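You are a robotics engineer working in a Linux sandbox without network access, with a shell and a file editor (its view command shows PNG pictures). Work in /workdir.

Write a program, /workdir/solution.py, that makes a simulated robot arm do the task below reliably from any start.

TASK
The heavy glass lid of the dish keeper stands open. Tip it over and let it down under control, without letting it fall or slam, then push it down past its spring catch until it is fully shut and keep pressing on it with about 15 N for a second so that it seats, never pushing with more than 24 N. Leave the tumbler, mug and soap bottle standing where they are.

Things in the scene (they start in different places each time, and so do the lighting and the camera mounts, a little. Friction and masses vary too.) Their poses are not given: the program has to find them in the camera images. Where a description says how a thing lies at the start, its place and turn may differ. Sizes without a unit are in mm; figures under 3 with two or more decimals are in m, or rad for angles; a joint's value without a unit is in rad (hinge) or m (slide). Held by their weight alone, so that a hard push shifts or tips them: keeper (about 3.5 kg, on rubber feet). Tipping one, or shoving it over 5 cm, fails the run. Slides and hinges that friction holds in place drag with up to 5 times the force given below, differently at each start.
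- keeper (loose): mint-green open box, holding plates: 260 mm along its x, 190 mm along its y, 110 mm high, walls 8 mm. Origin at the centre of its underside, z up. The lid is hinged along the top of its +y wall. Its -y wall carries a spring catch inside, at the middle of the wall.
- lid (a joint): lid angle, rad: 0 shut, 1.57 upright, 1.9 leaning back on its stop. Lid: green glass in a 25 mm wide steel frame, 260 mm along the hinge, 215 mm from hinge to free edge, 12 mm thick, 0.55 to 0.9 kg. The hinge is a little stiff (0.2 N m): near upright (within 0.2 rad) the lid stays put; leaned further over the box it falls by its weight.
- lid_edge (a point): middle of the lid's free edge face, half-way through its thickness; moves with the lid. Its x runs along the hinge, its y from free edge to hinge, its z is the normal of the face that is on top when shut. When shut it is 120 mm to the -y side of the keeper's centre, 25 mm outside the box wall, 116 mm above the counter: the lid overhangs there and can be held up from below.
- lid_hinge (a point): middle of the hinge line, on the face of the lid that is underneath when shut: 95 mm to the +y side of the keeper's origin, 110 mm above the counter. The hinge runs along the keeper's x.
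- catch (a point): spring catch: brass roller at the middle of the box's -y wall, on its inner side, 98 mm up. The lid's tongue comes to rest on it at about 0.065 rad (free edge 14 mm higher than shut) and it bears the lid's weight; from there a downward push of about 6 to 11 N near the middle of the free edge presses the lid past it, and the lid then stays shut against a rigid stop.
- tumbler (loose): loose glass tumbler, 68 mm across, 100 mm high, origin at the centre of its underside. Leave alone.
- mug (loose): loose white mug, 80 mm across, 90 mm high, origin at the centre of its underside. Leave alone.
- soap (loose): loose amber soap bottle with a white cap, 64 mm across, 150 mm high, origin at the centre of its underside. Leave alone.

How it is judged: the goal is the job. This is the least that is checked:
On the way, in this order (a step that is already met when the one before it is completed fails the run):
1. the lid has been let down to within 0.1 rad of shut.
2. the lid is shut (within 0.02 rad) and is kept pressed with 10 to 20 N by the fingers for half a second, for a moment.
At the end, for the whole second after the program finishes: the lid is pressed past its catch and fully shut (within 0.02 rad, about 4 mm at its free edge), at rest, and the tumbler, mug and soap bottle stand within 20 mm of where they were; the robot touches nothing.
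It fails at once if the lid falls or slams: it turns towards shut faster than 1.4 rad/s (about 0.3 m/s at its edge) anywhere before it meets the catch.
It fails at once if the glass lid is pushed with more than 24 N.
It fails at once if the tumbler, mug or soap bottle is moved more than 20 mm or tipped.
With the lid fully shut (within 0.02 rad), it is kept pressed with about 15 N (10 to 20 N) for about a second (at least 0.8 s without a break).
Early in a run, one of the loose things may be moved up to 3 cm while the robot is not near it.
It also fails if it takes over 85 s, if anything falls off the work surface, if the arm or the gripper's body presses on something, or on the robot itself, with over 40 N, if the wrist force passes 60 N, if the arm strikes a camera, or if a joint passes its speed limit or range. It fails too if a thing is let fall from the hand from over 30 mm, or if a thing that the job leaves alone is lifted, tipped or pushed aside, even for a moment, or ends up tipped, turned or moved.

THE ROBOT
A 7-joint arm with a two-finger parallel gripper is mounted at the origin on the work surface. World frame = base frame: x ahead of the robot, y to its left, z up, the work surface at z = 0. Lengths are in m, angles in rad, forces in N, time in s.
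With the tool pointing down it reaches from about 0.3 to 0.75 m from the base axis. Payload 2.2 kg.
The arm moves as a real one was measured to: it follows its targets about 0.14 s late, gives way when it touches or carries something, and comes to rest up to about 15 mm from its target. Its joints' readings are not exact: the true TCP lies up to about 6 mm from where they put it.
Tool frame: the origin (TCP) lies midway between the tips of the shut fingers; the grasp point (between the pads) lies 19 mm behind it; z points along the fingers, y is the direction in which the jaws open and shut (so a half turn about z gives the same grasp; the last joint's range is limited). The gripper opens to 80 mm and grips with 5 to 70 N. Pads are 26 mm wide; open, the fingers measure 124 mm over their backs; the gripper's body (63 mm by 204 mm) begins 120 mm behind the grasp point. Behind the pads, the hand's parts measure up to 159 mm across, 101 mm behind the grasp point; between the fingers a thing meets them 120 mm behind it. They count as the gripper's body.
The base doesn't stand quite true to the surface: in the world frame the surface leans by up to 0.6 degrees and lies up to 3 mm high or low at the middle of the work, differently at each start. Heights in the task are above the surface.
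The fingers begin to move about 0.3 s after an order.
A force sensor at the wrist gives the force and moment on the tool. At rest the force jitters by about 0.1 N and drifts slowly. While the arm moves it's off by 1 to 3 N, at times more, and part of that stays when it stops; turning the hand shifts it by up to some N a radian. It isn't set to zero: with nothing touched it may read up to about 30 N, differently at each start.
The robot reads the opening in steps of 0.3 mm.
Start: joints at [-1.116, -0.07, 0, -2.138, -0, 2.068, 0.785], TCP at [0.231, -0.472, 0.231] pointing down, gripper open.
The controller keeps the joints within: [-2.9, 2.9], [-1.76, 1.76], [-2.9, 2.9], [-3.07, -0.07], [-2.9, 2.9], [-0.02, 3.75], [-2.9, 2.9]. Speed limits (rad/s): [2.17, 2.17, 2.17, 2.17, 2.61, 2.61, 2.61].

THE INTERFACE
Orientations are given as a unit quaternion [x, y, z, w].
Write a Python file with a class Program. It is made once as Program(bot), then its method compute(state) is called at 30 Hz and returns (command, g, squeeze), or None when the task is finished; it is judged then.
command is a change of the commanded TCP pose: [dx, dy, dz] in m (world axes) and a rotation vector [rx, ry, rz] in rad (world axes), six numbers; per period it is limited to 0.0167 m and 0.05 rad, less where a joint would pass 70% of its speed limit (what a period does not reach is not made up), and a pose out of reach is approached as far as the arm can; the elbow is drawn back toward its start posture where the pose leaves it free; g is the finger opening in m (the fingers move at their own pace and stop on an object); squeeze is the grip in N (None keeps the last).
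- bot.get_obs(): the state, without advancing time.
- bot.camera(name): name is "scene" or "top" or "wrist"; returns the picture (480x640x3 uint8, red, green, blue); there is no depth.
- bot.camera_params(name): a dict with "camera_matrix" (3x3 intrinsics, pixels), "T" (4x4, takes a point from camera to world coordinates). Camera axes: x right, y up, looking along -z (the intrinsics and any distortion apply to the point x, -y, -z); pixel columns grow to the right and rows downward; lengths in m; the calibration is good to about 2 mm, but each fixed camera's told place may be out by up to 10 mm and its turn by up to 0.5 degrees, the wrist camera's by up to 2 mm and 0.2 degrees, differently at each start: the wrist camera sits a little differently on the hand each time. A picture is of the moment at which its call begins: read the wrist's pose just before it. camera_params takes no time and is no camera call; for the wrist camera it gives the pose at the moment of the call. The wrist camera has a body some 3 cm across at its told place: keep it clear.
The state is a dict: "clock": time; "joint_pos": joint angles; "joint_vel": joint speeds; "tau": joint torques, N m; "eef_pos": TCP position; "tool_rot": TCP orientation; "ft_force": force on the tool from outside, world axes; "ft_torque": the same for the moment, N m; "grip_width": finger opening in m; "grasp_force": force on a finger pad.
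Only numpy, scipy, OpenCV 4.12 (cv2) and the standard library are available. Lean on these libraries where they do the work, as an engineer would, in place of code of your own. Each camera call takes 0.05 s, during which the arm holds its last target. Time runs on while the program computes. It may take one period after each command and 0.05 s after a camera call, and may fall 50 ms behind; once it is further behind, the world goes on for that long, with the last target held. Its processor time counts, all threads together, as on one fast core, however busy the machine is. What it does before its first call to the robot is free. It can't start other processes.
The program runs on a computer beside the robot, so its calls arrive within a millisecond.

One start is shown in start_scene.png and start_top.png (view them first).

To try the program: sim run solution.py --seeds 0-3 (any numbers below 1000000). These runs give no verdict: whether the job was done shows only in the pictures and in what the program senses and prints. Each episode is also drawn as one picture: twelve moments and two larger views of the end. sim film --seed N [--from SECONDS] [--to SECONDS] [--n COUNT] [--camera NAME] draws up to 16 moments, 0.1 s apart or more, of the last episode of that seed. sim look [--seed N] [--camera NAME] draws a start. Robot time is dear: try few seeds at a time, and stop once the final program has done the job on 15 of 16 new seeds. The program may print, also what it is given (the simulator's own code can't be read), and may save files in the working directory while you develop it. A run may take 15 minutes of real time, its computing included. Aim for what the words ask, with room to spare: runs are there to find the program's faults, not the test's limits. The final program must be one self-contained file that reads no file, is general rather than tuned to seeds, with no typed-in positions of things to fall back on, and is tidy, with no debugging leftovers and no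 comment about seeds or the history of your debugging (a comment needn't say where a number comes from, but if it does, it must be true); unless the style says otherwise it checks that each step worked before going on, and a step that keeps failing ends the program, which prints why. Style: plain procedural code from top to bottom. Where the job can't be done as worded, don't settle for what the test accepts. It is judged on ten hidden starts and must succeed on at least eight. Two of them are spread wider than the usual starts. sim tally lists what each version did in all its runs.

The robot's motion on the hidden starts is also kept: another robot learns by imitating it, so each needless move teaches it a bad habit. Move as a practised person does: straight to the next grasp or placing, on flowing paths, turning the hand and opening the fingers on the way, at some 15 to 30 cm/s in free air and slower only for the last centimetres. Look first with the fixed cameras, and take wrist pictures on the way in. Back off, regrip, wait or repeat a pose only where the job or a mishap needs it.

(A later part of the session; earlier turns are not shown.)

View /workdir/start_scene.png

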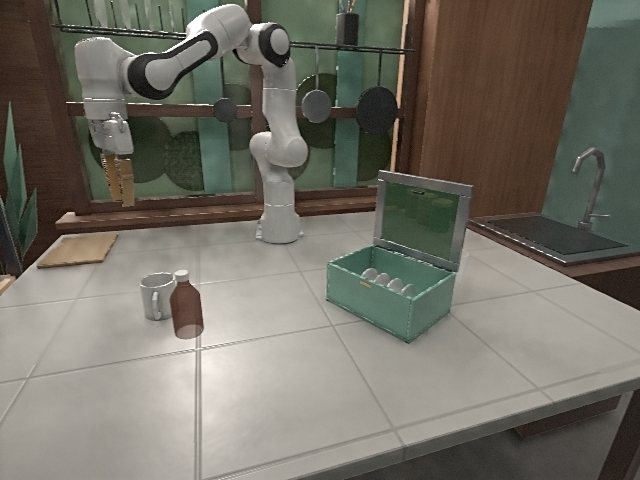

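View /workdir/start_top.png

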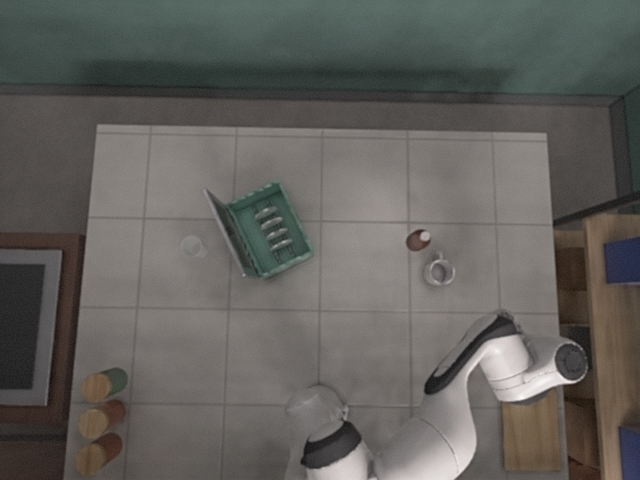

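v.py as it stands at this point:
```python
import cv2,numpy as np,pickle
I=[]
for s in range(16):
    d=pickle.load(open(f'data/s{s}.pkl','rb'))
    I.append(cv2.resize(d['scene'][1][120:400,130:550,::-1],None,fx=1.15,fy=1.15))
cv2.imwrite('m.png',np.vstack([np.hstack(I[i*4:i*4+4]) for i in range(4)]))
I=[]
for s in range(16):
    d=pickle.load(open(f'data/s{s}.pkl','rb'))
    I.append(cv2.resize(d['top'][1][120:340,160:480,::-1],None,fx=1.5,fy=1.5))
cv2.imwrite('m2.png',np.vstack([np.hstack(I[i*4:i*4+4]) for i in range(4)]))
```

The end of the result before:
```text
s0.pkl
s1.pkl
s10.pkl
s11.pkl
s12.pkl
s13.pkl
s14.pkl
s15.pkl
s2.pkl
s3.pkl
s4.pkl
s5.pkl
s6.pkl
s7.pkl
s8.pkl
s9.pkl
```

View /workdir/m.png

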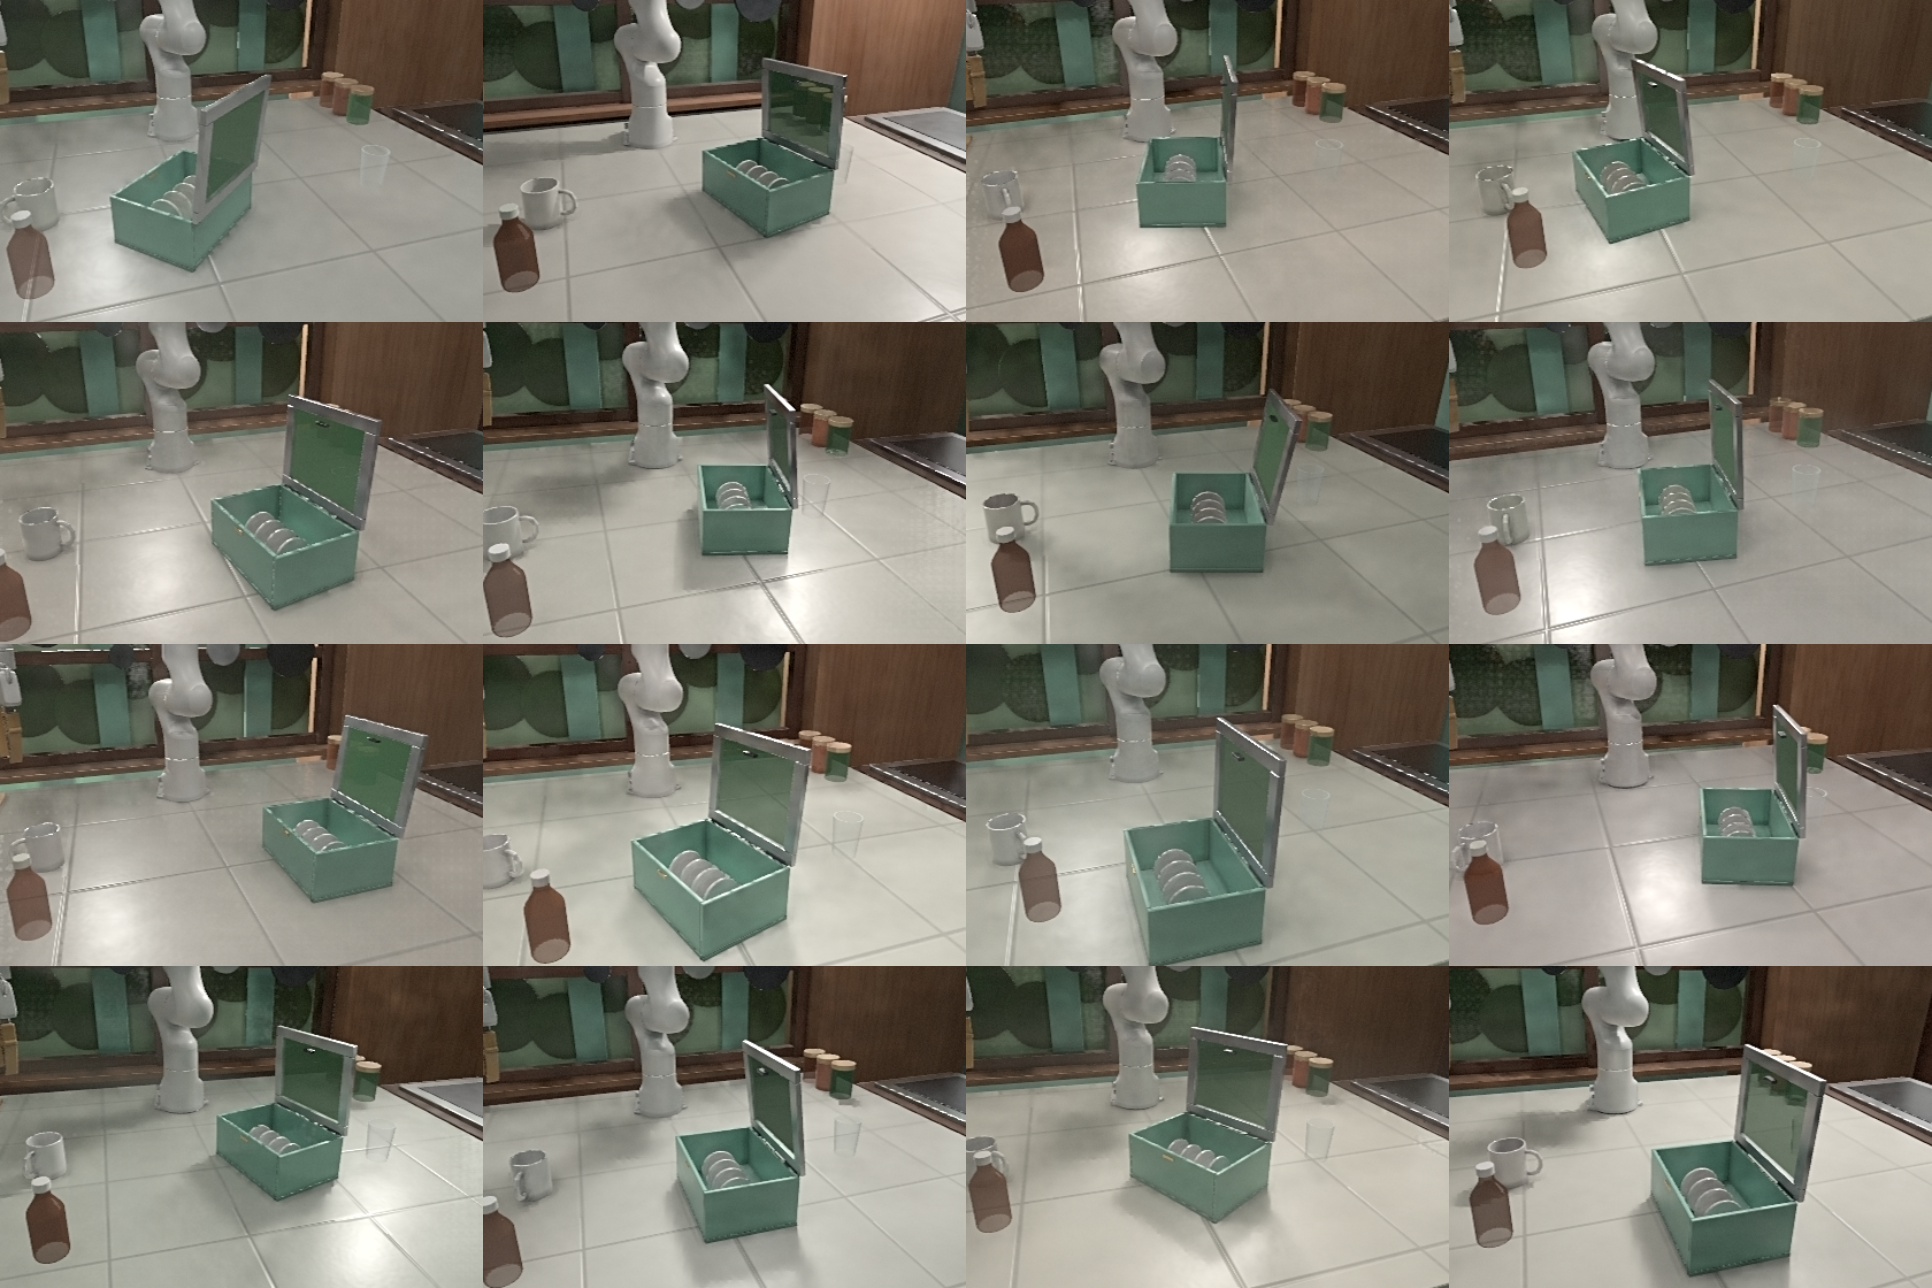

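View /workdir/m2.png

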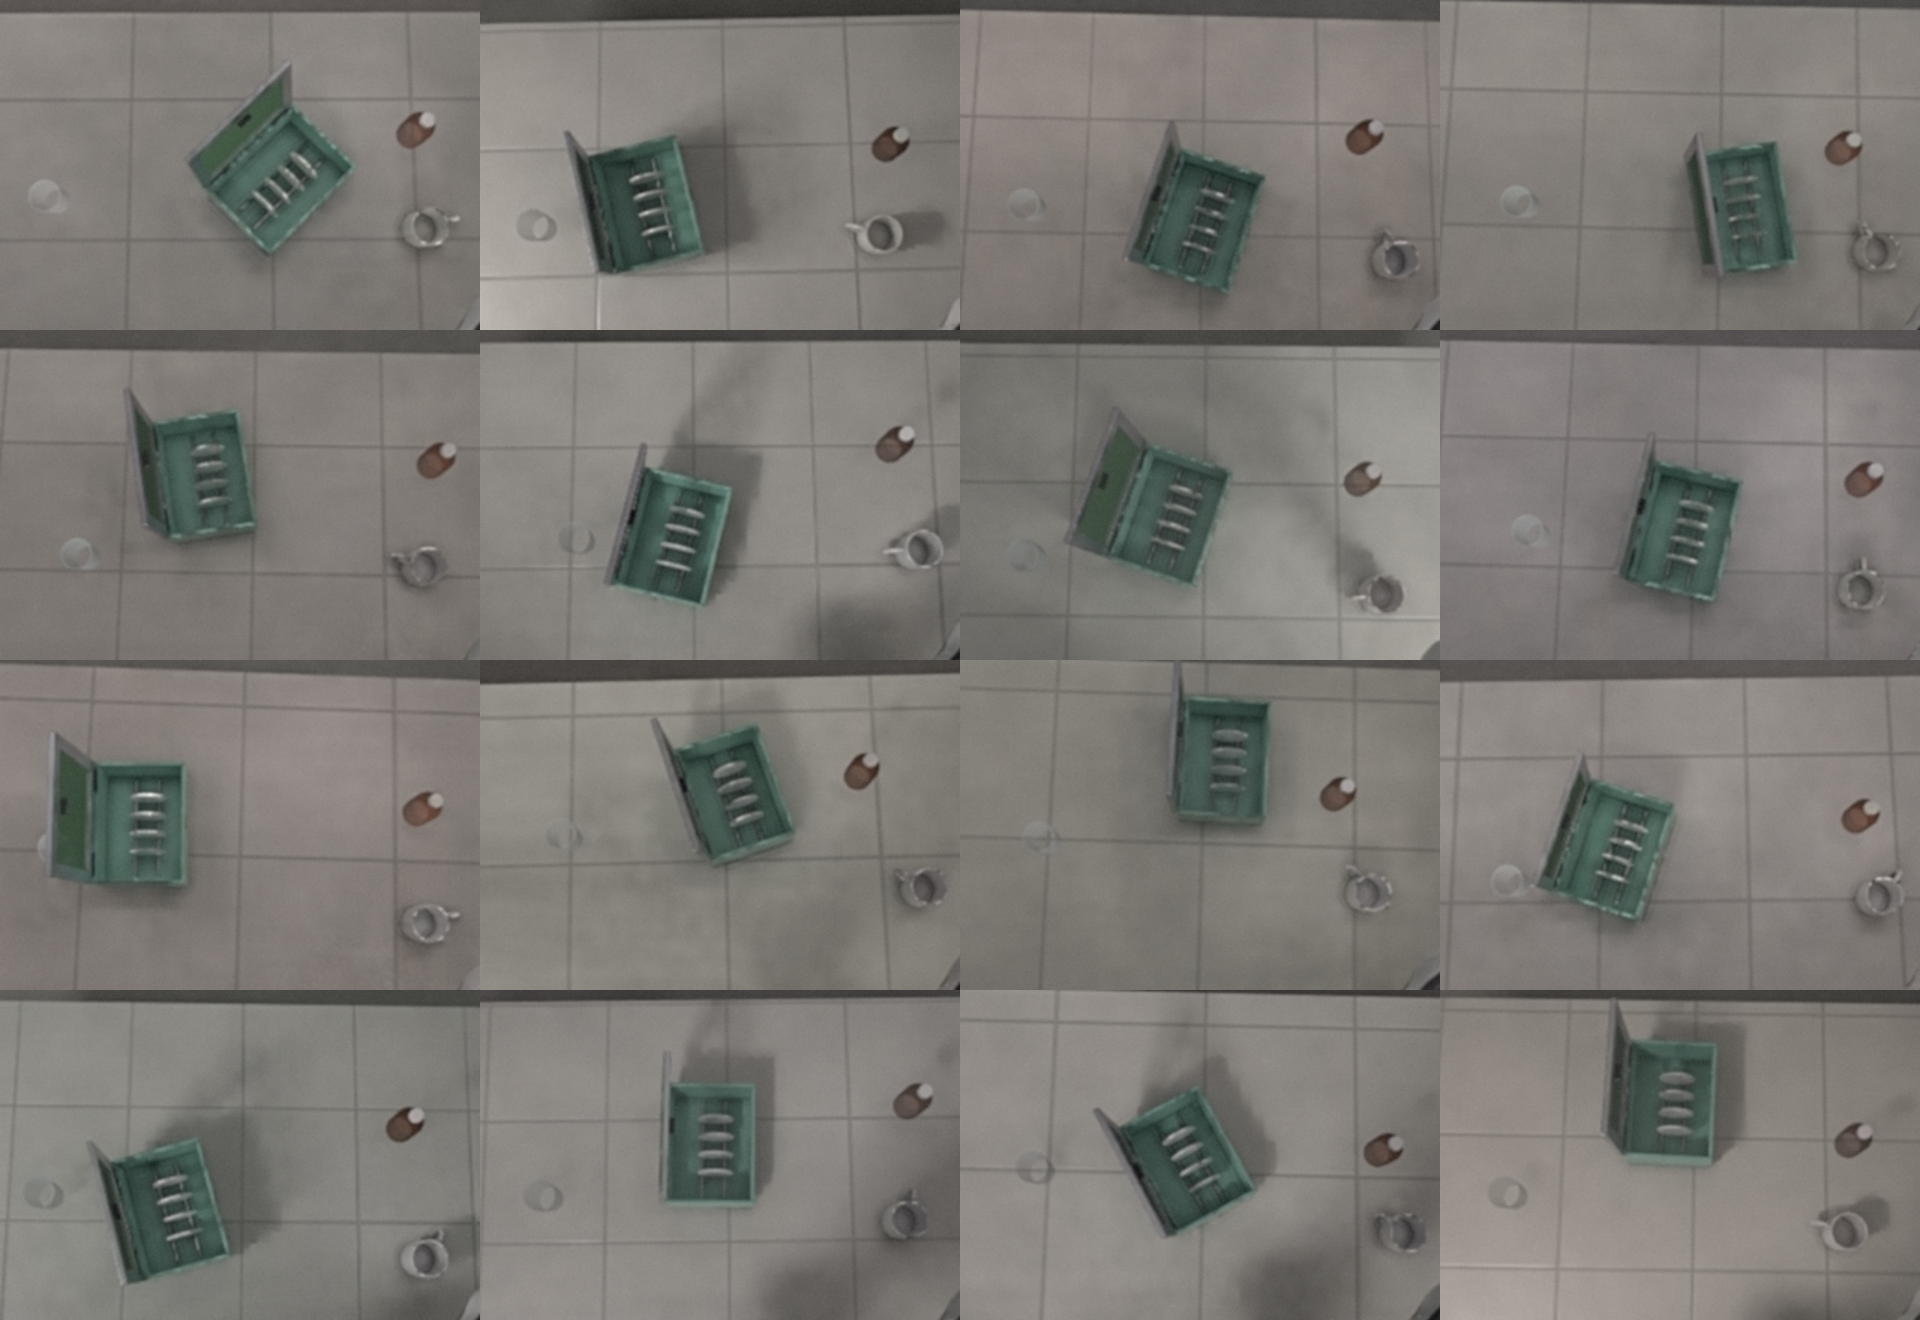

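```bash
cd /workdir; cat > v.py <<'E'
import cv2,numpy as np,pickle
L=lambda s:pickle.load(open(f'data/s{s}.pkl','rb'))
a=cv2.resize(L(9)['scene'][1][170:410,240:440,::-1],None,fx=4,fy=4,interpolation=cv2.INTER_CUBIC)
b=cv2.resize(L(0)['top'][1][150:310,270:410,::-1],None,fx=6,fy=6,interpolation=cv2.INTER_CUBIC)
c=cv2.resize(L(0)['scene'][1][90:250,70:170,::-1],None,fx=6,fy=6,interpolation=cv2.INTER_CUBIC)
cv2.imwrite('m.png',np.hstack([a,b,c]))
R=[]
for s in [0,1,6,8,10,12]:
  r=[]
  for n,sl in (('scene',np.s_[150:410,200:520]),('top',np.s_[100:360,160:480])):
    lab=cv2.cvtColor(L(s)[n][1][sl],cv2.COLOR_RGB2LAB).astype(float)
    r+= [np.clip((lab[...,1]-128)*6+160,0,255),np.clip((lab[...,2]-128)*6+100,0,255)]
  R.append(np.hstack(r))
cv2.imwrite('m2.png',np.vstack(R))
E
python3 v.py
```

View /workdir/m.png

View /workdir/m2.png

```text
[ WARN:0@0.140] global loadsave.cpp:1063 imwrite_ Unsupported depth image for selected encoder is fallbacked to CV_8U.
```

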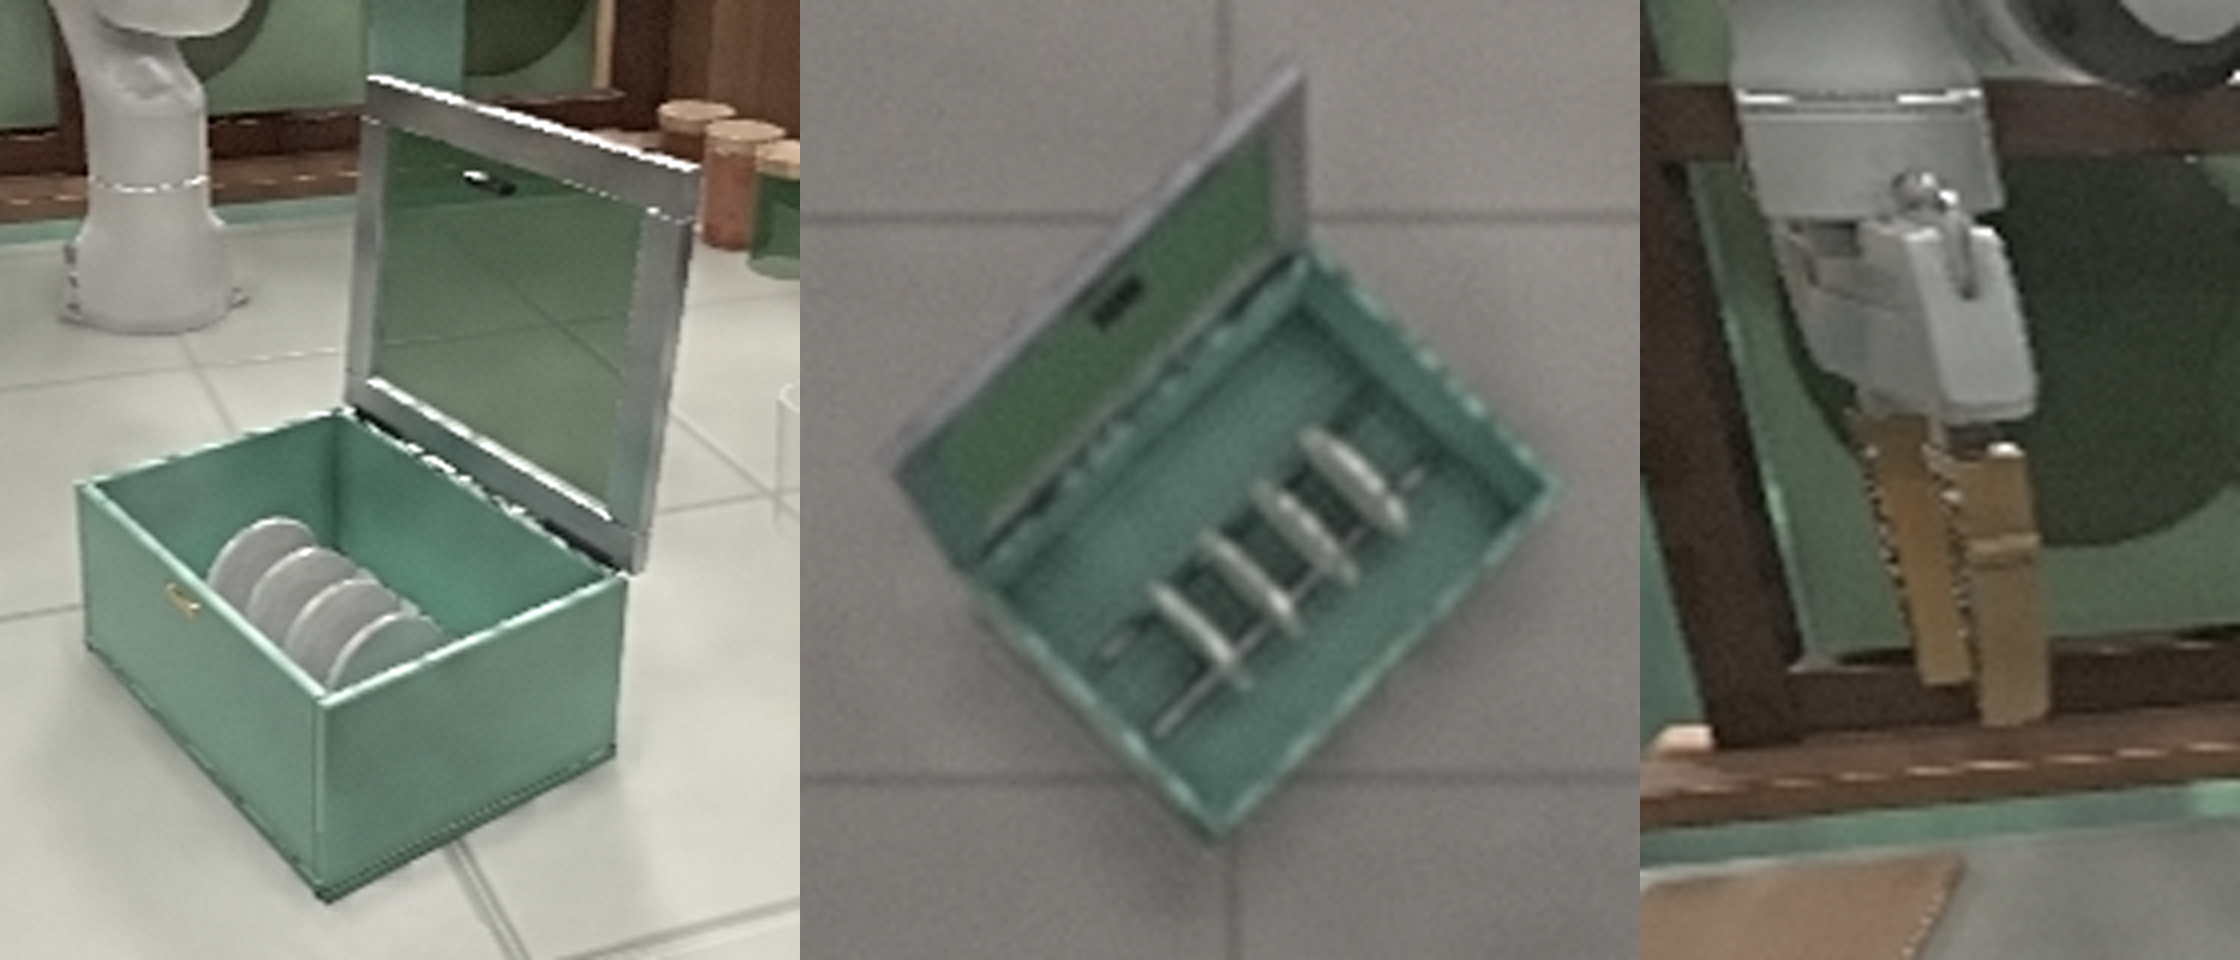

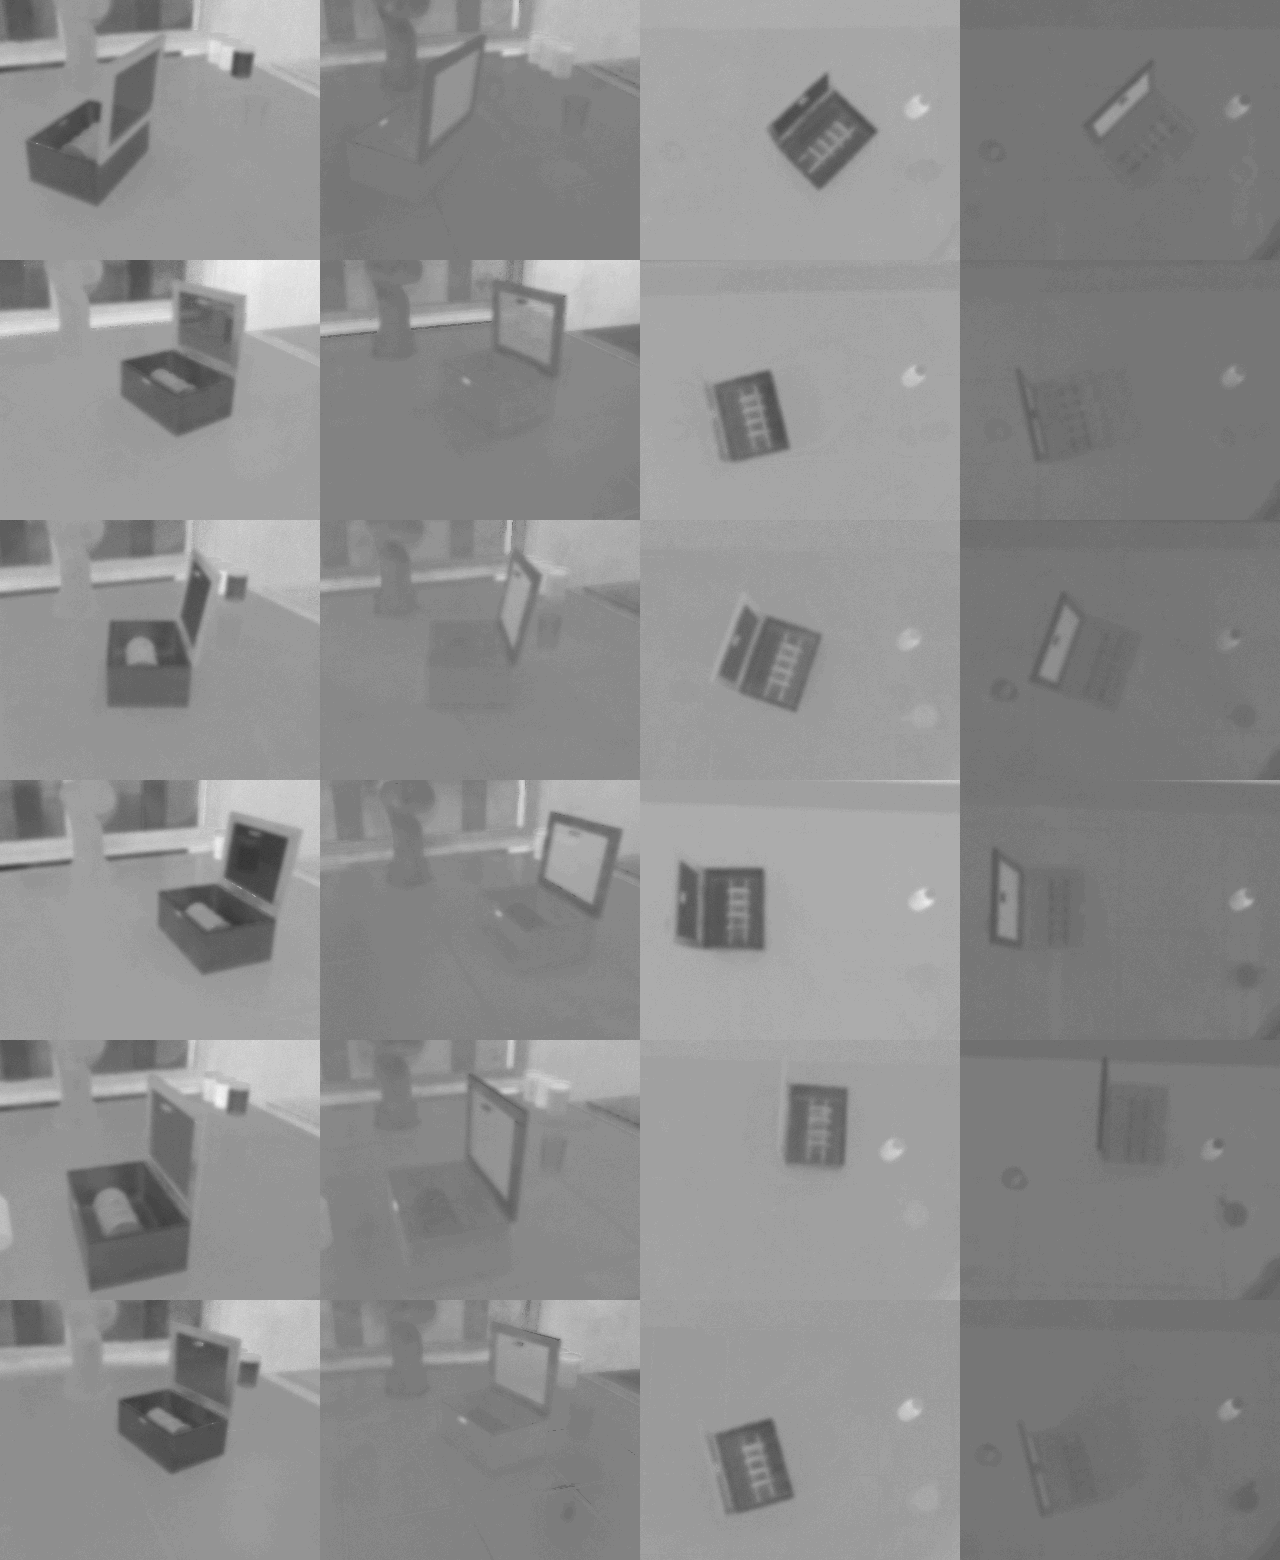

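```bash
cd /workdir; cat > vis.py <<'E'
import itertools
import cv2
import numpy as np
from scipy.optimize import least_squares
from scipy.spatial.transform import Rotation

cv2.setNumThreads(1)

BOX_HALF = np.array([0.130, 0.095])
BOX_HEIGHT = 0.110
HINGE = np.array([0.0, 0.095, BOX_HEIGHT])
LID_LENGTH, LID_THICK, FRAME = 0.215, 0.012, 0.025

def block(xs, ys, zs):
    return np.array(list(itertools.product(xs, ys, zs)))

BOX = block((-0.130, 0.130), (-0.095, 0.095), (0.0, BOX_HEIGHT))
LID = block((-0.130, 0.130), (-LID_LENGTH, 0.0), (0.0, LID_THICK))
GLASS = block((-0.130 + FRAME, 0.130 - FRAME), (-LID_LENGTH + FRAME, -FRAME), (LID_THICK / 2,))

def turn(axis, a):
    return cv2.Rodrigues(np.eye(3)[axis] * a)[0]

def corners(k):
    x, y, z, yaw, angle = k[:5]
    lid = np.vstack([LID, GLASS]) @ turn(0, -angle).T + HINGE
    return np.vstack([BOX, lid]) @ turn(2, yaw).T + [x, y, z]

def project(view, pts):
    c = (pts - view["T"][:3, 3]) @ view["T"][:3, :3] * [1, -1, -1]
    p = c @ view["camera_matrix"].T
    return p[:, :2] / np.maximum(p[:, 2:], 0.01)

def back_project(view, px, z):
    rays = np.c_[px, np.ones(len(px))] @ np.linalg.inv(view["camera_matrix"]).T * [1, -1, -1] @ view["T"][:3, :3].T
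    eye = view["T"][:3, 3]
    return eye + rays * ((z - eye[2]) / rays[:, 2:])

def make_view(params, img):
    lab = cv2.cvtColor(img, cv2.COLOR_RGB2LAB)
    v = dict(params)
    v["lab"] = cv2.GaussianBlur(lab.astype(np.float32), (0, 0), 1.0)
    return v

PARTS = ((np.arange(0, 8), (0, 1, 0)), (np.arange(8, 16), (0, 0, 1.5)), (np.arange(16, 20), (0, 0, -1)))

def find_edges(view, k, shift, reach):
    """Outline points"""
    px = project(view, corners(k)) + shift
    hulls = [ids[cv2.convexHull(px[ids].astype(np.float32), returnPoints=False)[:, 0]] for ids, _ in PARTS]
    steps = np.arange(-reach - 1, reach + 2)
    out = []
    for part, (hull, (_, colour)) in enumerate(zip(hulls, PARTS)):
        i, j = np.repeat(hull, 12), np.repeat(np.roll(hull, -1), 12)
        along = px[j] - px[i]
        length = np.linalg.norm(along, axis=1)
        normal = along[:, ::-1] * [1, -1] / (length[:, None] + 1e-9)
        pts = px[i] + along * np.tile(np.linspace(0.08, 0.92, 12), len(hull))[:, None]
        keep = (length > 15) & np.all((pts > reach) & (pts < np.array([640, 480]) - reach), axis=1)
        if part < 2:
            other = px[hulls[1 - part]].astype(np.float32)
            keep &= np.array([cv2.pointPolygonTest(other, p, True) < -2 for p in pts.tolist()])
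        elif cv2.contourArea(px[hull].astype(np.float32)) < 6 * length.max():
            continue
        if not keep.any(): continue
        i, j, pts, normal = i[keep], j[keep], pts[keep], normal[keep]
        line = (pts[:, None] + normal[:, None] * steps[:, None]).astype(np.float32)
        prof = cv2.remap(view["lab"], line, None, cv2.INTER_LINEAR) @ np.array(colour, np.float32)
        rise = prof[:, 2:] - prof[:, :-2]
        best = np.argmax(rise[:, 1:-1] * np.exp(-0.5 * (steps[2:-2] / reach) ** 2), axis=1) + 1
        lo, mid, hi = (rise[np.arange(len(best)), best + d] for d in (-1, 0, 1))
        off = best - reach + np.clip(0.5 * (lo - hi) / np.minimum(lo - 2 * mid + hi, -1e-6), -1, 1)
        out.append(np.c_[i, j, pts + normal * off[:, None], mid, np.full(len(i), part)])
    return np.vstack(out)

def misses(view, k, shift, e):
    px = project(view, corners(k)) + shift
    a, b = px[e[:, 0].astype(int)], px[e[:, 1].astype(int)]
    d, r = b - a, e[:, 2:4] - a
    return (d[:, 0] * r[:, 1] - d[:, 1] * r[:, 0]) / np.linalg.norm(d, axis=1)

def fit(views, k0, sig, slack, reaches):
    p0 = np.r_[k0, np.zeros(2 * len(views))]
    sig = np.r_[sig, np.full(2 * len(views), slack)]
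    p = p0
    for reach in reaches:
        E = [find_edges(v, p, p[5 + 2 * n:7 + 2 * n], reach) for n, v in enumerate(views)]
        S = [e[e[:, 4] > 1.5] for e in E]
        def res(q):
            return np.concatenate([misses(v, q, q[5 + 2 * n:7 + 2 * n], e) for n, (v, e) in enumerate(zip(views, S))] + [(q - p0) / sig])
        r = least_squares(res, p, x_scale=sig, loss="cauchy", f_scale=reach / 4, max_nfev=5)
        p = r.x
    part = np.concatenate([e[:, 5] for e in S]); allp=np.concatenate([e[:, 5] for e in E])
    ok = np.abs(r.fun[:len(part)]) < 1.5
    return p, [(ok[part==n].sum(),(allp==n).sum()) for n in range(3)], S

def coarse(top, scene):
    lab = top["lab"]
    grey = np.median(lab[::8, ::8].reshape(-1, 3), axis=0)
    mask = ((lab[..., 1] < grey[1] - 8) & (lab[..., 2] < grey[2] + 6)).astype(np.uint8)
    best=None
    for c in cv2.findContours(mask, cv2.RETR_EXTERNAL, cv2.CHAIN_APPROX_SIMPLE)[0]:
        w = back_project(top, c[:, 0], 0.09)[:, :2].astype(np.float32)
        (cx, cy), size, deg = cv2.minAreaRect(w)
        err = np.abs(np.sort(size) - [0.19, 0.26]).sum()
        if best is None or err < best[0]: best = (err, cx, cy, np.radians(deg), size)
    _, cx, cy, yaw, size = best
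    c=[]
    for q in range(4):
        for ang in (1.45,1.6,1.75,1.9):
            k=np.array([cx,cy,0,(yaw+q*np.pi/2+np.pi)%(2*np.pi)-np.pi,ang])
            c.append((sum(np.minimum(find_edges(v,k,0,8)[:,4],5).mean() for v in (top,scene)),k))
    c.sort(key=lambda t:-t[0])
    R=[fit([top,scene],k,[.05,.05,.003,.3,.3],1.5,(12,6,3)) for _,k in c[:3]]
    return max(R,key=lambda r:sum(a for a,b in r[1])/sum(b for a,b in r[1])), best, [np.round([s,k[3],k[4]],2).tolist() for s,k in c[:5]]
E
cat > t.py <<'E'
from vis import *
import pickle,time
np.set_printoptions(precision=3,suppress=True,linewidth=200)
def draw(img,v,k,sh,e,sc=2):
    im=cv2.resize(img[...,::-1],None,fx=sc,fy=sc,interpolation=cv2.INTER_CUBIC)
    px=(project(v,corners(k))+sh+.5)*sc-.5
    for ids,_ in PARTS:
        cv2.polylines(im,[(cv2.convexHull(px[ids].astype(np.float32))*16).astype(np.int32)],True,(0,0,255),1,cv2.LINE_AA,4)
    for p in e: cv2.circle(im,tuple(np.round((p[2:4]+.5)*sc-.5).astype(int).tolist()),1,(0,255,255),-1)
    return im,px.mean(0).astype(int)
if __name__=='__main__':
  I=[]
  for s in range(16):
    d=pickle.load(open(f'data/s{s}.pkl','rb'))
    t=time.process_time()
    V=[make_view(*d[n]) for n in('top','scene')]
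    (p,q,S),b,c=coarse(*V)
    print(s,p,np.array(q).tolist(),round(time.process_time()-t,2),np.round(b[4],2),c)
    for n,nm in enumerate(('top','scene')):
        im,c=draw(d[nm][1],V[n],p,p[5+2*n:7+2*n],S[n])
        w=(130,190)[n]
        I.append(cv2.getRectSubPix(im,(2*w,420),(float(c[0]),float(c[1]+20))))
  cv2.imwrite('m.png',np.vstack([np.hstack(I[i*6:i*6+6]) for i in range(4)]))
E
python3 t.py
```

View /workdir/m.png

```text
0 [ 0.537 -0.074  0.007 -0.769  1.681  0.038 -2.493 -0.793 -3.806] [[56, 96], [13, 63], [44, 84]] 0.13 [0.26 0.28] [[4.11, 0.77, 1.6], [3.8, -0.8, 1.45], [3.37, 0.77, 1.45], [3.22, 0.77, 1.75], [2.99, -0.8, 1.6]]
1 [ 0.488  0.166 -0.011  0.234  1.535 -7.469 -0.004  3.556 -1.191] [[96, 96], [48, 59], [43, 84]] 0.06 [0.26 0.19] [[5.97, 0.23, 1.45], [4.98, 0.23, 1.6], [4.23, -2.91, 1.6], [3.94, 0.23, 1.75], [3.76, 0.23, 1.9]]
2 [ 0.437  0.001 -0.002 -0.302  1.609  0.296 -7.328  2.265  2.407] [[96, 96], [28, 59], [0, 24]] 0.06 [0.19 0.26] [[5.26, -0.31, 1.45], [4.87, -0.31, 1.6], [3.9, 2.84, 1.45], [3.86, 2.84, 1.6], [3.71, -0.31, 1.75]]
3 [ 0.453 -0.094 -0.001  0.17   1.45   2.035 -1.72   1.29   2.638] [[91, 91], [28, 61], [11, 72]] 0.05 [0.26 0.15] [[5.22, 0.17, 1.6], [3.95, 0.17, 1.75], [3.94, -2.97, 1.45], [3.87, 0.17, 1.45], [3.07, -2.97, 1.9]]
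4 [ 0.618  0.109  0.003  0.171  1.611  0.236  0.107  0.502 -2.308] [[86, 96], [52, 72], [58, 84]] 0.06 [0.26 0.19] [[5.91, 0.16, 1.45], [5.56, 0.16, 1.6], [4.69, 0.16, 1.75], [3.96, 0.16, 1.9], [3.9, 1.73, 1.75]]
5 [ 0.463  0.092  0.    -0.252  1.448 -5.3   -3.094  6.875  0.759] [[90, 96], [31, 48], [11, 48]] 0.07 [0.19 0.26] [[6.12, -0.26, 1.45], [5.34, 2.88, 1.6], [4.38, -0.26, 1.6], [4.21, 2.88, 1.75], [3.84, -0.26, 1.75]]
6 [ 0.551  0.128  0.002 -0.318  1.417 -2.676 -0.368 -0.201 -0.105] [[36, 96], [21, 59], [11, 48]] 0.07 [0.1  0.26] [[3.37, -0.47, 1.45], [3.13, 2.67, 1.6], [2.63, 1.1, 1.6], [2.47, -0.47, 1.6], [2.32, -2.04, 1.45]]
7 [ 0.481  0.036 -0.001  2.941  1.542  4.632 -3.506 -0.88  -0.189] [[92, 93], [11, 68], [0, 0]] 0.06 [0.19 0.26] [[4.97, -0.21, 1.45], [4.33, 2.93, 1.6], [4.2, 2.93, 1.45], [4.15, -0.21, 1.6], [3.69, 2.93, 1.75]]
8 [ 0.574  0.221 -0.003  0.038  1.649  0.083  0.686  0.257  1.621] [[67, 96], [50, 72], [73, 96]] 0.06 [0.27 0.28] [[4.69, 0.0, 1.45], [3.87, 0.0, 1.6], [3.67, 1.57, 1.6], [3.32, 1.57, 1.75], [3.3, -1.57, 1.45]]
9 [ 0.63  -0.036 -0.002  0.317  1.65  -7.385 -8.081 10.446  0.47 ] [[88, 96], [50, 59], [44, 48]] 0.06 [0.26 0.19] [[5.55, 0.3, 1.6], [4.6, 0.3, 1.75], [4.33, 0.3, 1.45], [3.81, -2.84, 1.45], [3.72, 0.3, 1.9]]
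10 [ 0.691 -0.041 -0.001 -0.029  1.578  0.04  -0.716  3.786 -0.074] [[76, 96], [54, 60], [28, 48]] 0.07 [0.18 0.26] [[5.1, -0.03, 1.6], [4.14, -0.03, 1.45], [3.68, -0.03, 1.75], [3.1, -0.03, 1.9], [3.02, 3.11, 1.45]]
11 [ 0.511  0.174 -0.001 -0.32   1.466 -2.321 -0.333 -0.357  2.168] [[95, 96], [22, 59], [12, 72]] 0.05 [0.21 0.26] [[5.2, -0.33, 1.45], [4.98, 2.81, 1.6], [4.8, 2.81, 1.75], [3.65, -0.33, 1.6], [3.65, -0.33, 1.75]]
12 [ 0.443  0.16  -0.     0.28   1.536 -0.276 -3.629  0.195  4.977] [[96, 96], [30, 59], [43, 72]] 0.07 [0.26 0.18] [[5.25, 0.28, 1.45], [4.48, 0.28, 1.6], [3.69, -2.87, 1.6], [3.61, 0.28, 1.75], [3.37, 0.28, 1.9]]
13 [ 0.575  0.046 -0.001 -0.025  1.467 -0.228 -6.993  0.31   2.334] [[94, 96], [20, 62], [4, 48]] 0.06 [0.18 0.26] [[4.81, -0.02, 1.45], [3.68, -0.02, 1.6], [3.58, 3.13, 1.6], [3.38, 3.13, 1.9], [3.37, 3.13, 1.45]]
14 [ 0.523  0.023 -0.     0.543  1.641 -6.863 -3.971  7.231  0.737] [[96, 96], [54, 59], [38, 48]] 0.07 [0.26 0.18] [[5.67, 0.53, 1.6], [4.58, 0.53, 1.75], [4.45, 0.53, 1.45], [3.75, 0.53, 1.9], [3.34, -2.61, 1.45]]
15 [ 0.665  0.038 -0.    -0.02   1.604 -7.261 -3.943 10.065  3.53 ] [[95, 96], [34, 72], [22, 84]] 0.07 [0.18 0.27] [[4.72, -0.04, 1.45], [4.4, -0.04, 1.6], [3.74, -0.04, 1.75], [3.48, -0.04, 1.9], [3.34, 3.1, 1.6]]
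```

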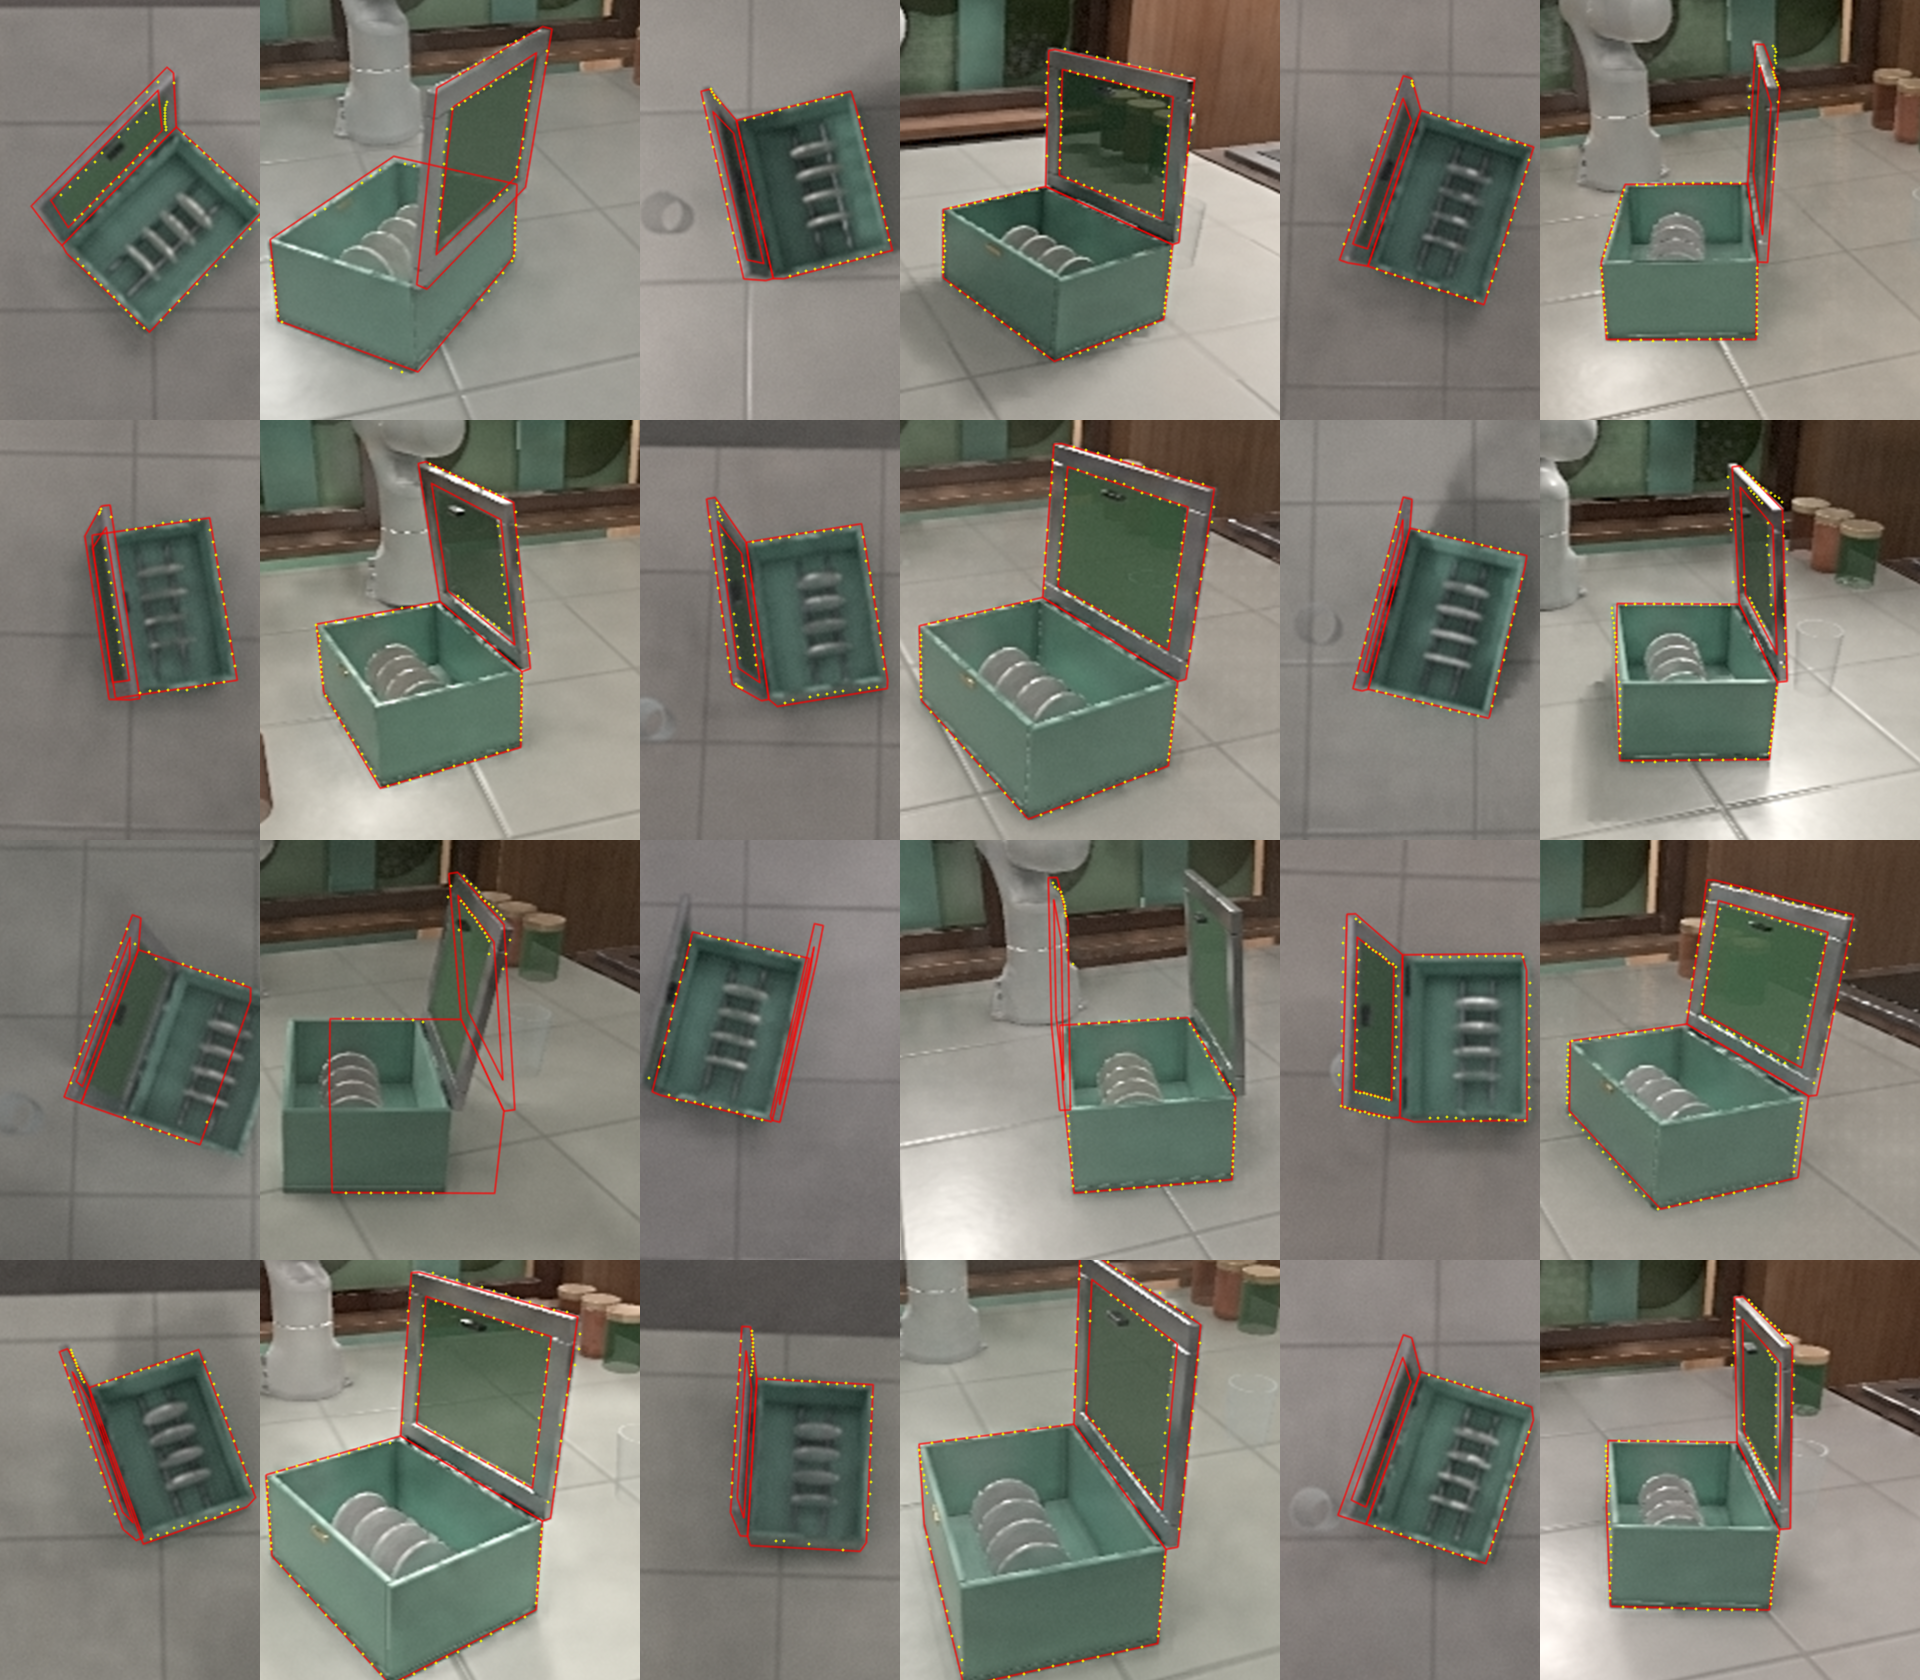

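```bash
cd /workdir; python3 - <<'E'
s=open('vis.py').read()
s=s[:s.index('def fit(')]+'''
def fit(views, k0, sig, slack, reaches):
    p0 = np.r_[k0, np.zeros(2 * len(views))]
    sig = np.r_[sig, np.full(2 * len(views), slack)]
    p = p0
    for reach in reaches:
        E = [find_edges(v, p, p[5 + 2 * n:7 + 2 * n], reach) for n, v in enumerate(views)]
        S = [e[e[:, 4] > 1.5] for e in E]
        def res(q):
            m = np.concatenate([misses(v, q, q[5 + 2 * n:7 + 2 * n], e) for n, (v, e) in enumerate(zip(views, S))])
            return np.r_[m / np.hypot(1, m / (reach / 3)), (q - p0) / sig]
        r = least_squares(res, p, x_scale=sig, max_nfev=5)
        p = r.x
    part = np.concatenate([e[:, 5] for e in S]); allp=np.concatenate([e[:, 5] for e in E])
    ok = np.abs(r.fun[:len(part)]) < 0.85
    return p, [(ok[part==n].sum(),(allp==n).sum()) for n in range(3)], S

def coarse(top, scene):
    lab = top["lab"]
    grey = np.median(lab[::8, ::8].reshape(-1, 3), axis=0)
    mask = (lab[..., 1] < grey[1] - 7).astype(np.uint8)
    blobs = [back_project(top, c[:, 0], 0.10)[:, :2].astype(np.float32) for c in cv2.findContours(mask, cv2.RETR_EXTERNAL, cv2.CHAIN_APPROX_SIMPLE)[0]]
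    blobs = [b for b in blobs if np.linalg.norm(b,axis=1).max() < 1.1]
    blob = max(blobs, key=cv2.contourArea)
    rect = cv2.minAreaRect(blob)
    c=[]
    for q in range(4):
        yaw = (np.radians(rect[2])+q*np.pi/2+np.pi)%(2*np.pi)-np.pi
        R = turn(2,yaw)[:2,:2]
        loc = blob @ R
        y0=loc[:,1].min()
        front = loc[loc[:,1]<y0+0.1,0]
        xy = R @ [(front.min()+front.max())/2, y0+0.095]
        ks=[np.array([*xy,0,yaw,a]) for a in np.arange(1.35,1.96,0.1)]
        k=max(ks,key=lambda k:sum(np.minimum(e[e[:,5]>0,4],5).sum()/max(1,(e[:,5]>0).sum()) for e in [find_edges(v,k,0,5) for v in (top,scene)]))
        c.append(fit([top,scene],k,[.05,.05,.003,.3,.3],1.0,(12,6,3)))
    sc=[sum(a for a,b in r[1]) for r in c]
    return c[np.argmax(sc)], [0,0,0,0,rect[1]], np.array(sc).tolist()
'''
open('vis.py','w').write(s)
E
python3 t.py
cat > kin.py <<'E'
import numpy as np
from scipy.spatial.transform import Rotation as Ro
from scipy.optimize import least_squares
a=[0,0,0,.0825,-.0825,0,.088];d=[.333,0,.316,0,.384,0,0];al=np.array([0,-1,1,1,-1,1,1])*np.pi/2
def fk(q,L=0.0):
    T=np.eye(4)
    for i in range(7):
        c,s,ca,sa=np.cos(q[i]),np.sin(q[i]),np.cos(al[i]),np.sin(al[i])
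        T=T@np.array([[c,-s,0,a[i]],[s*ca,c*ca,-sa,-d[i]*sa],[s*sa,c*sa,ca,d[i]*ca],[0,0,0,1]])
    E=np.eye(4);E[:3,:3]=Ro.from_euler('z',-np.pi/4).as_matrix();E[2,3]=.107+L
    return T@E
q0=np.array([-1.116,-0.0706,0,-2.1382,0,2.0679,0.785])
if __name__=='__main__': print(fk(q0),Ro.from_quat([.84832,-.52948,0,0]).as_matrix())
E
python3 kin.py
```

```text
0 [ 0.534 -0.075  0.006 -0.789  1.682  0.642 -2.777 -0.71  -2.295] [[95, 95], [23, 64], [83, 96]] 0.19 [0.25 0.28] [58, 37, 36, 201]
1 [ 0.488  0.181 -0.005  0.228  1.524 -2.505  0.485 -1.352  1.275] [[96, 96], [45, 59], [45, 84]] 0.11 [0.26 0.19] [186, 31, 102, 67]
2 [ 0.452  0.003 -0.    -0.315  1.598  0.789 -2.252  0.245  0.459] [[96, 96], [26, 59], [0, 24]] 0.11 [0.21 0.26] [47, 78, 28, 122]
3 [ 0.457 -0.092 -0.003  0.167  1.446  0.43  -0.419  0.278  1.245] [[79, 92], [24, 61], [25, 72]] 0.11 [0.26 0.15] [128, 43, 47, 24]
4 [ 0.617  0.11   0.005  0.171  1.609  0.238  0.285  0.554 -1.356] [[84, 96], [52, 72], [56, 84]] 0.11 [0.26 0.22] [192, 45, 72, 75]
5 [ 0.471  0.108  0.    -0.262  1.434 -0.281 -0.753  0.326  0.182] [[91, 96], [33, 48], [12, 48]] 0.1 [0.19 0.26] [68, 85, 51, 136]
6 [ 0.531  0.072  0.002 -0.311  1.733  0.787  0.223  0.061 -0.085] [[96, 96], [42, 72], [78, 96]] 0.11 [0.19 0.25] [65, 91, 35, 216]
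7 [ 0.487  0.028  0.003 -0.21   1.512  1.798 -1.611  1.269 -0.623] [[96, 96], [21, 59], [12, 48]] 0.11 [0.2  0.26] [26, 100, 41, 129]
8 [ 0.57   0.217 -0.006  0.025  1.687 -0.02   0.071  0.513  1.523] [[91, 96], [59, 72], [87, 96]] 0.1 [0.28 0.27] [57, 36, 88, 237]
9 [ 0.642 -0.014  0.     0.298  1.644 -0.318 -3.939 -0.343  0.05 ] [[84, 96], [44, 59], [39, 48]] 0.11 [0.27 0.19] [167, 36, 78, 57]
10 [ 0.693 -0.036 -0.001 -0.035  1.575  1.381  0.013  1.262 -0.01 ] [[78, 96], [51, 60], [28, 48]] 0.11 [0.19 0.26] [56, 76, 40, 157]
11 [ 0.513  0.175 -0.003 -0.323  1.454 -1.594 -0.133 -0.856  1.384] [[96, 96], [19, 59], [18, 72]] 0.1 [0.22 0.27] [40, 59, 40, 133]
12 [ 0.451  0.16  -0.005  0.278  1.534 -0.56  -1.333 -0.507  1.918] [[96, 96], [30, 59], [40, 72]] 0.1 [0.26 0.19] [166, 35, 87, 63]
13 [ 0.589  0.044  0.001 -0.034  1.42  -0.595 -2.569 -0.645 -0.557] [[83, 96], [16, 62], [5, 48]] 0.1 [0.18 0.26] [48, 81, 25, 104]
14 [ 0.531  0.041 -0.001  0.53   1.64  -0.931 -1.559 -0.584 -0.177] [[93, 96], [49, 59], [37, 48]] 0.1 [0.26 0.19] [179, 47, 82, 60]
15 [ 0.674  0.058 -0.004 -0.037  1.597 -0.446 -1.478 -0.062  1.228] [[95, 96], [31, 72], [22, 84]] 0.1 [0.18 0.27] [32, 102, 44, 148]
[[ 4.39636989e-01 -8.98175540e-01  1.31783804e-04  2.30593071e-01]
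 [-8.98175500e-01 -4.39637008e-01 -2.69505151e-04 -4.71575554e-01]
 [ 2.99999972e-04  1.19449014e-07 -9.99999955e-01  4.36564147e-01]
 [ 0.00000000e+00  0.00000000e+00  0.00000000e+00  1.00000000e+00]] [[ 0.43929956 -0.89834064  0.        ]
 [-0.89834064 -0.43929956 -0.        ]
 [ 0.          0.         -1.        ]]
```

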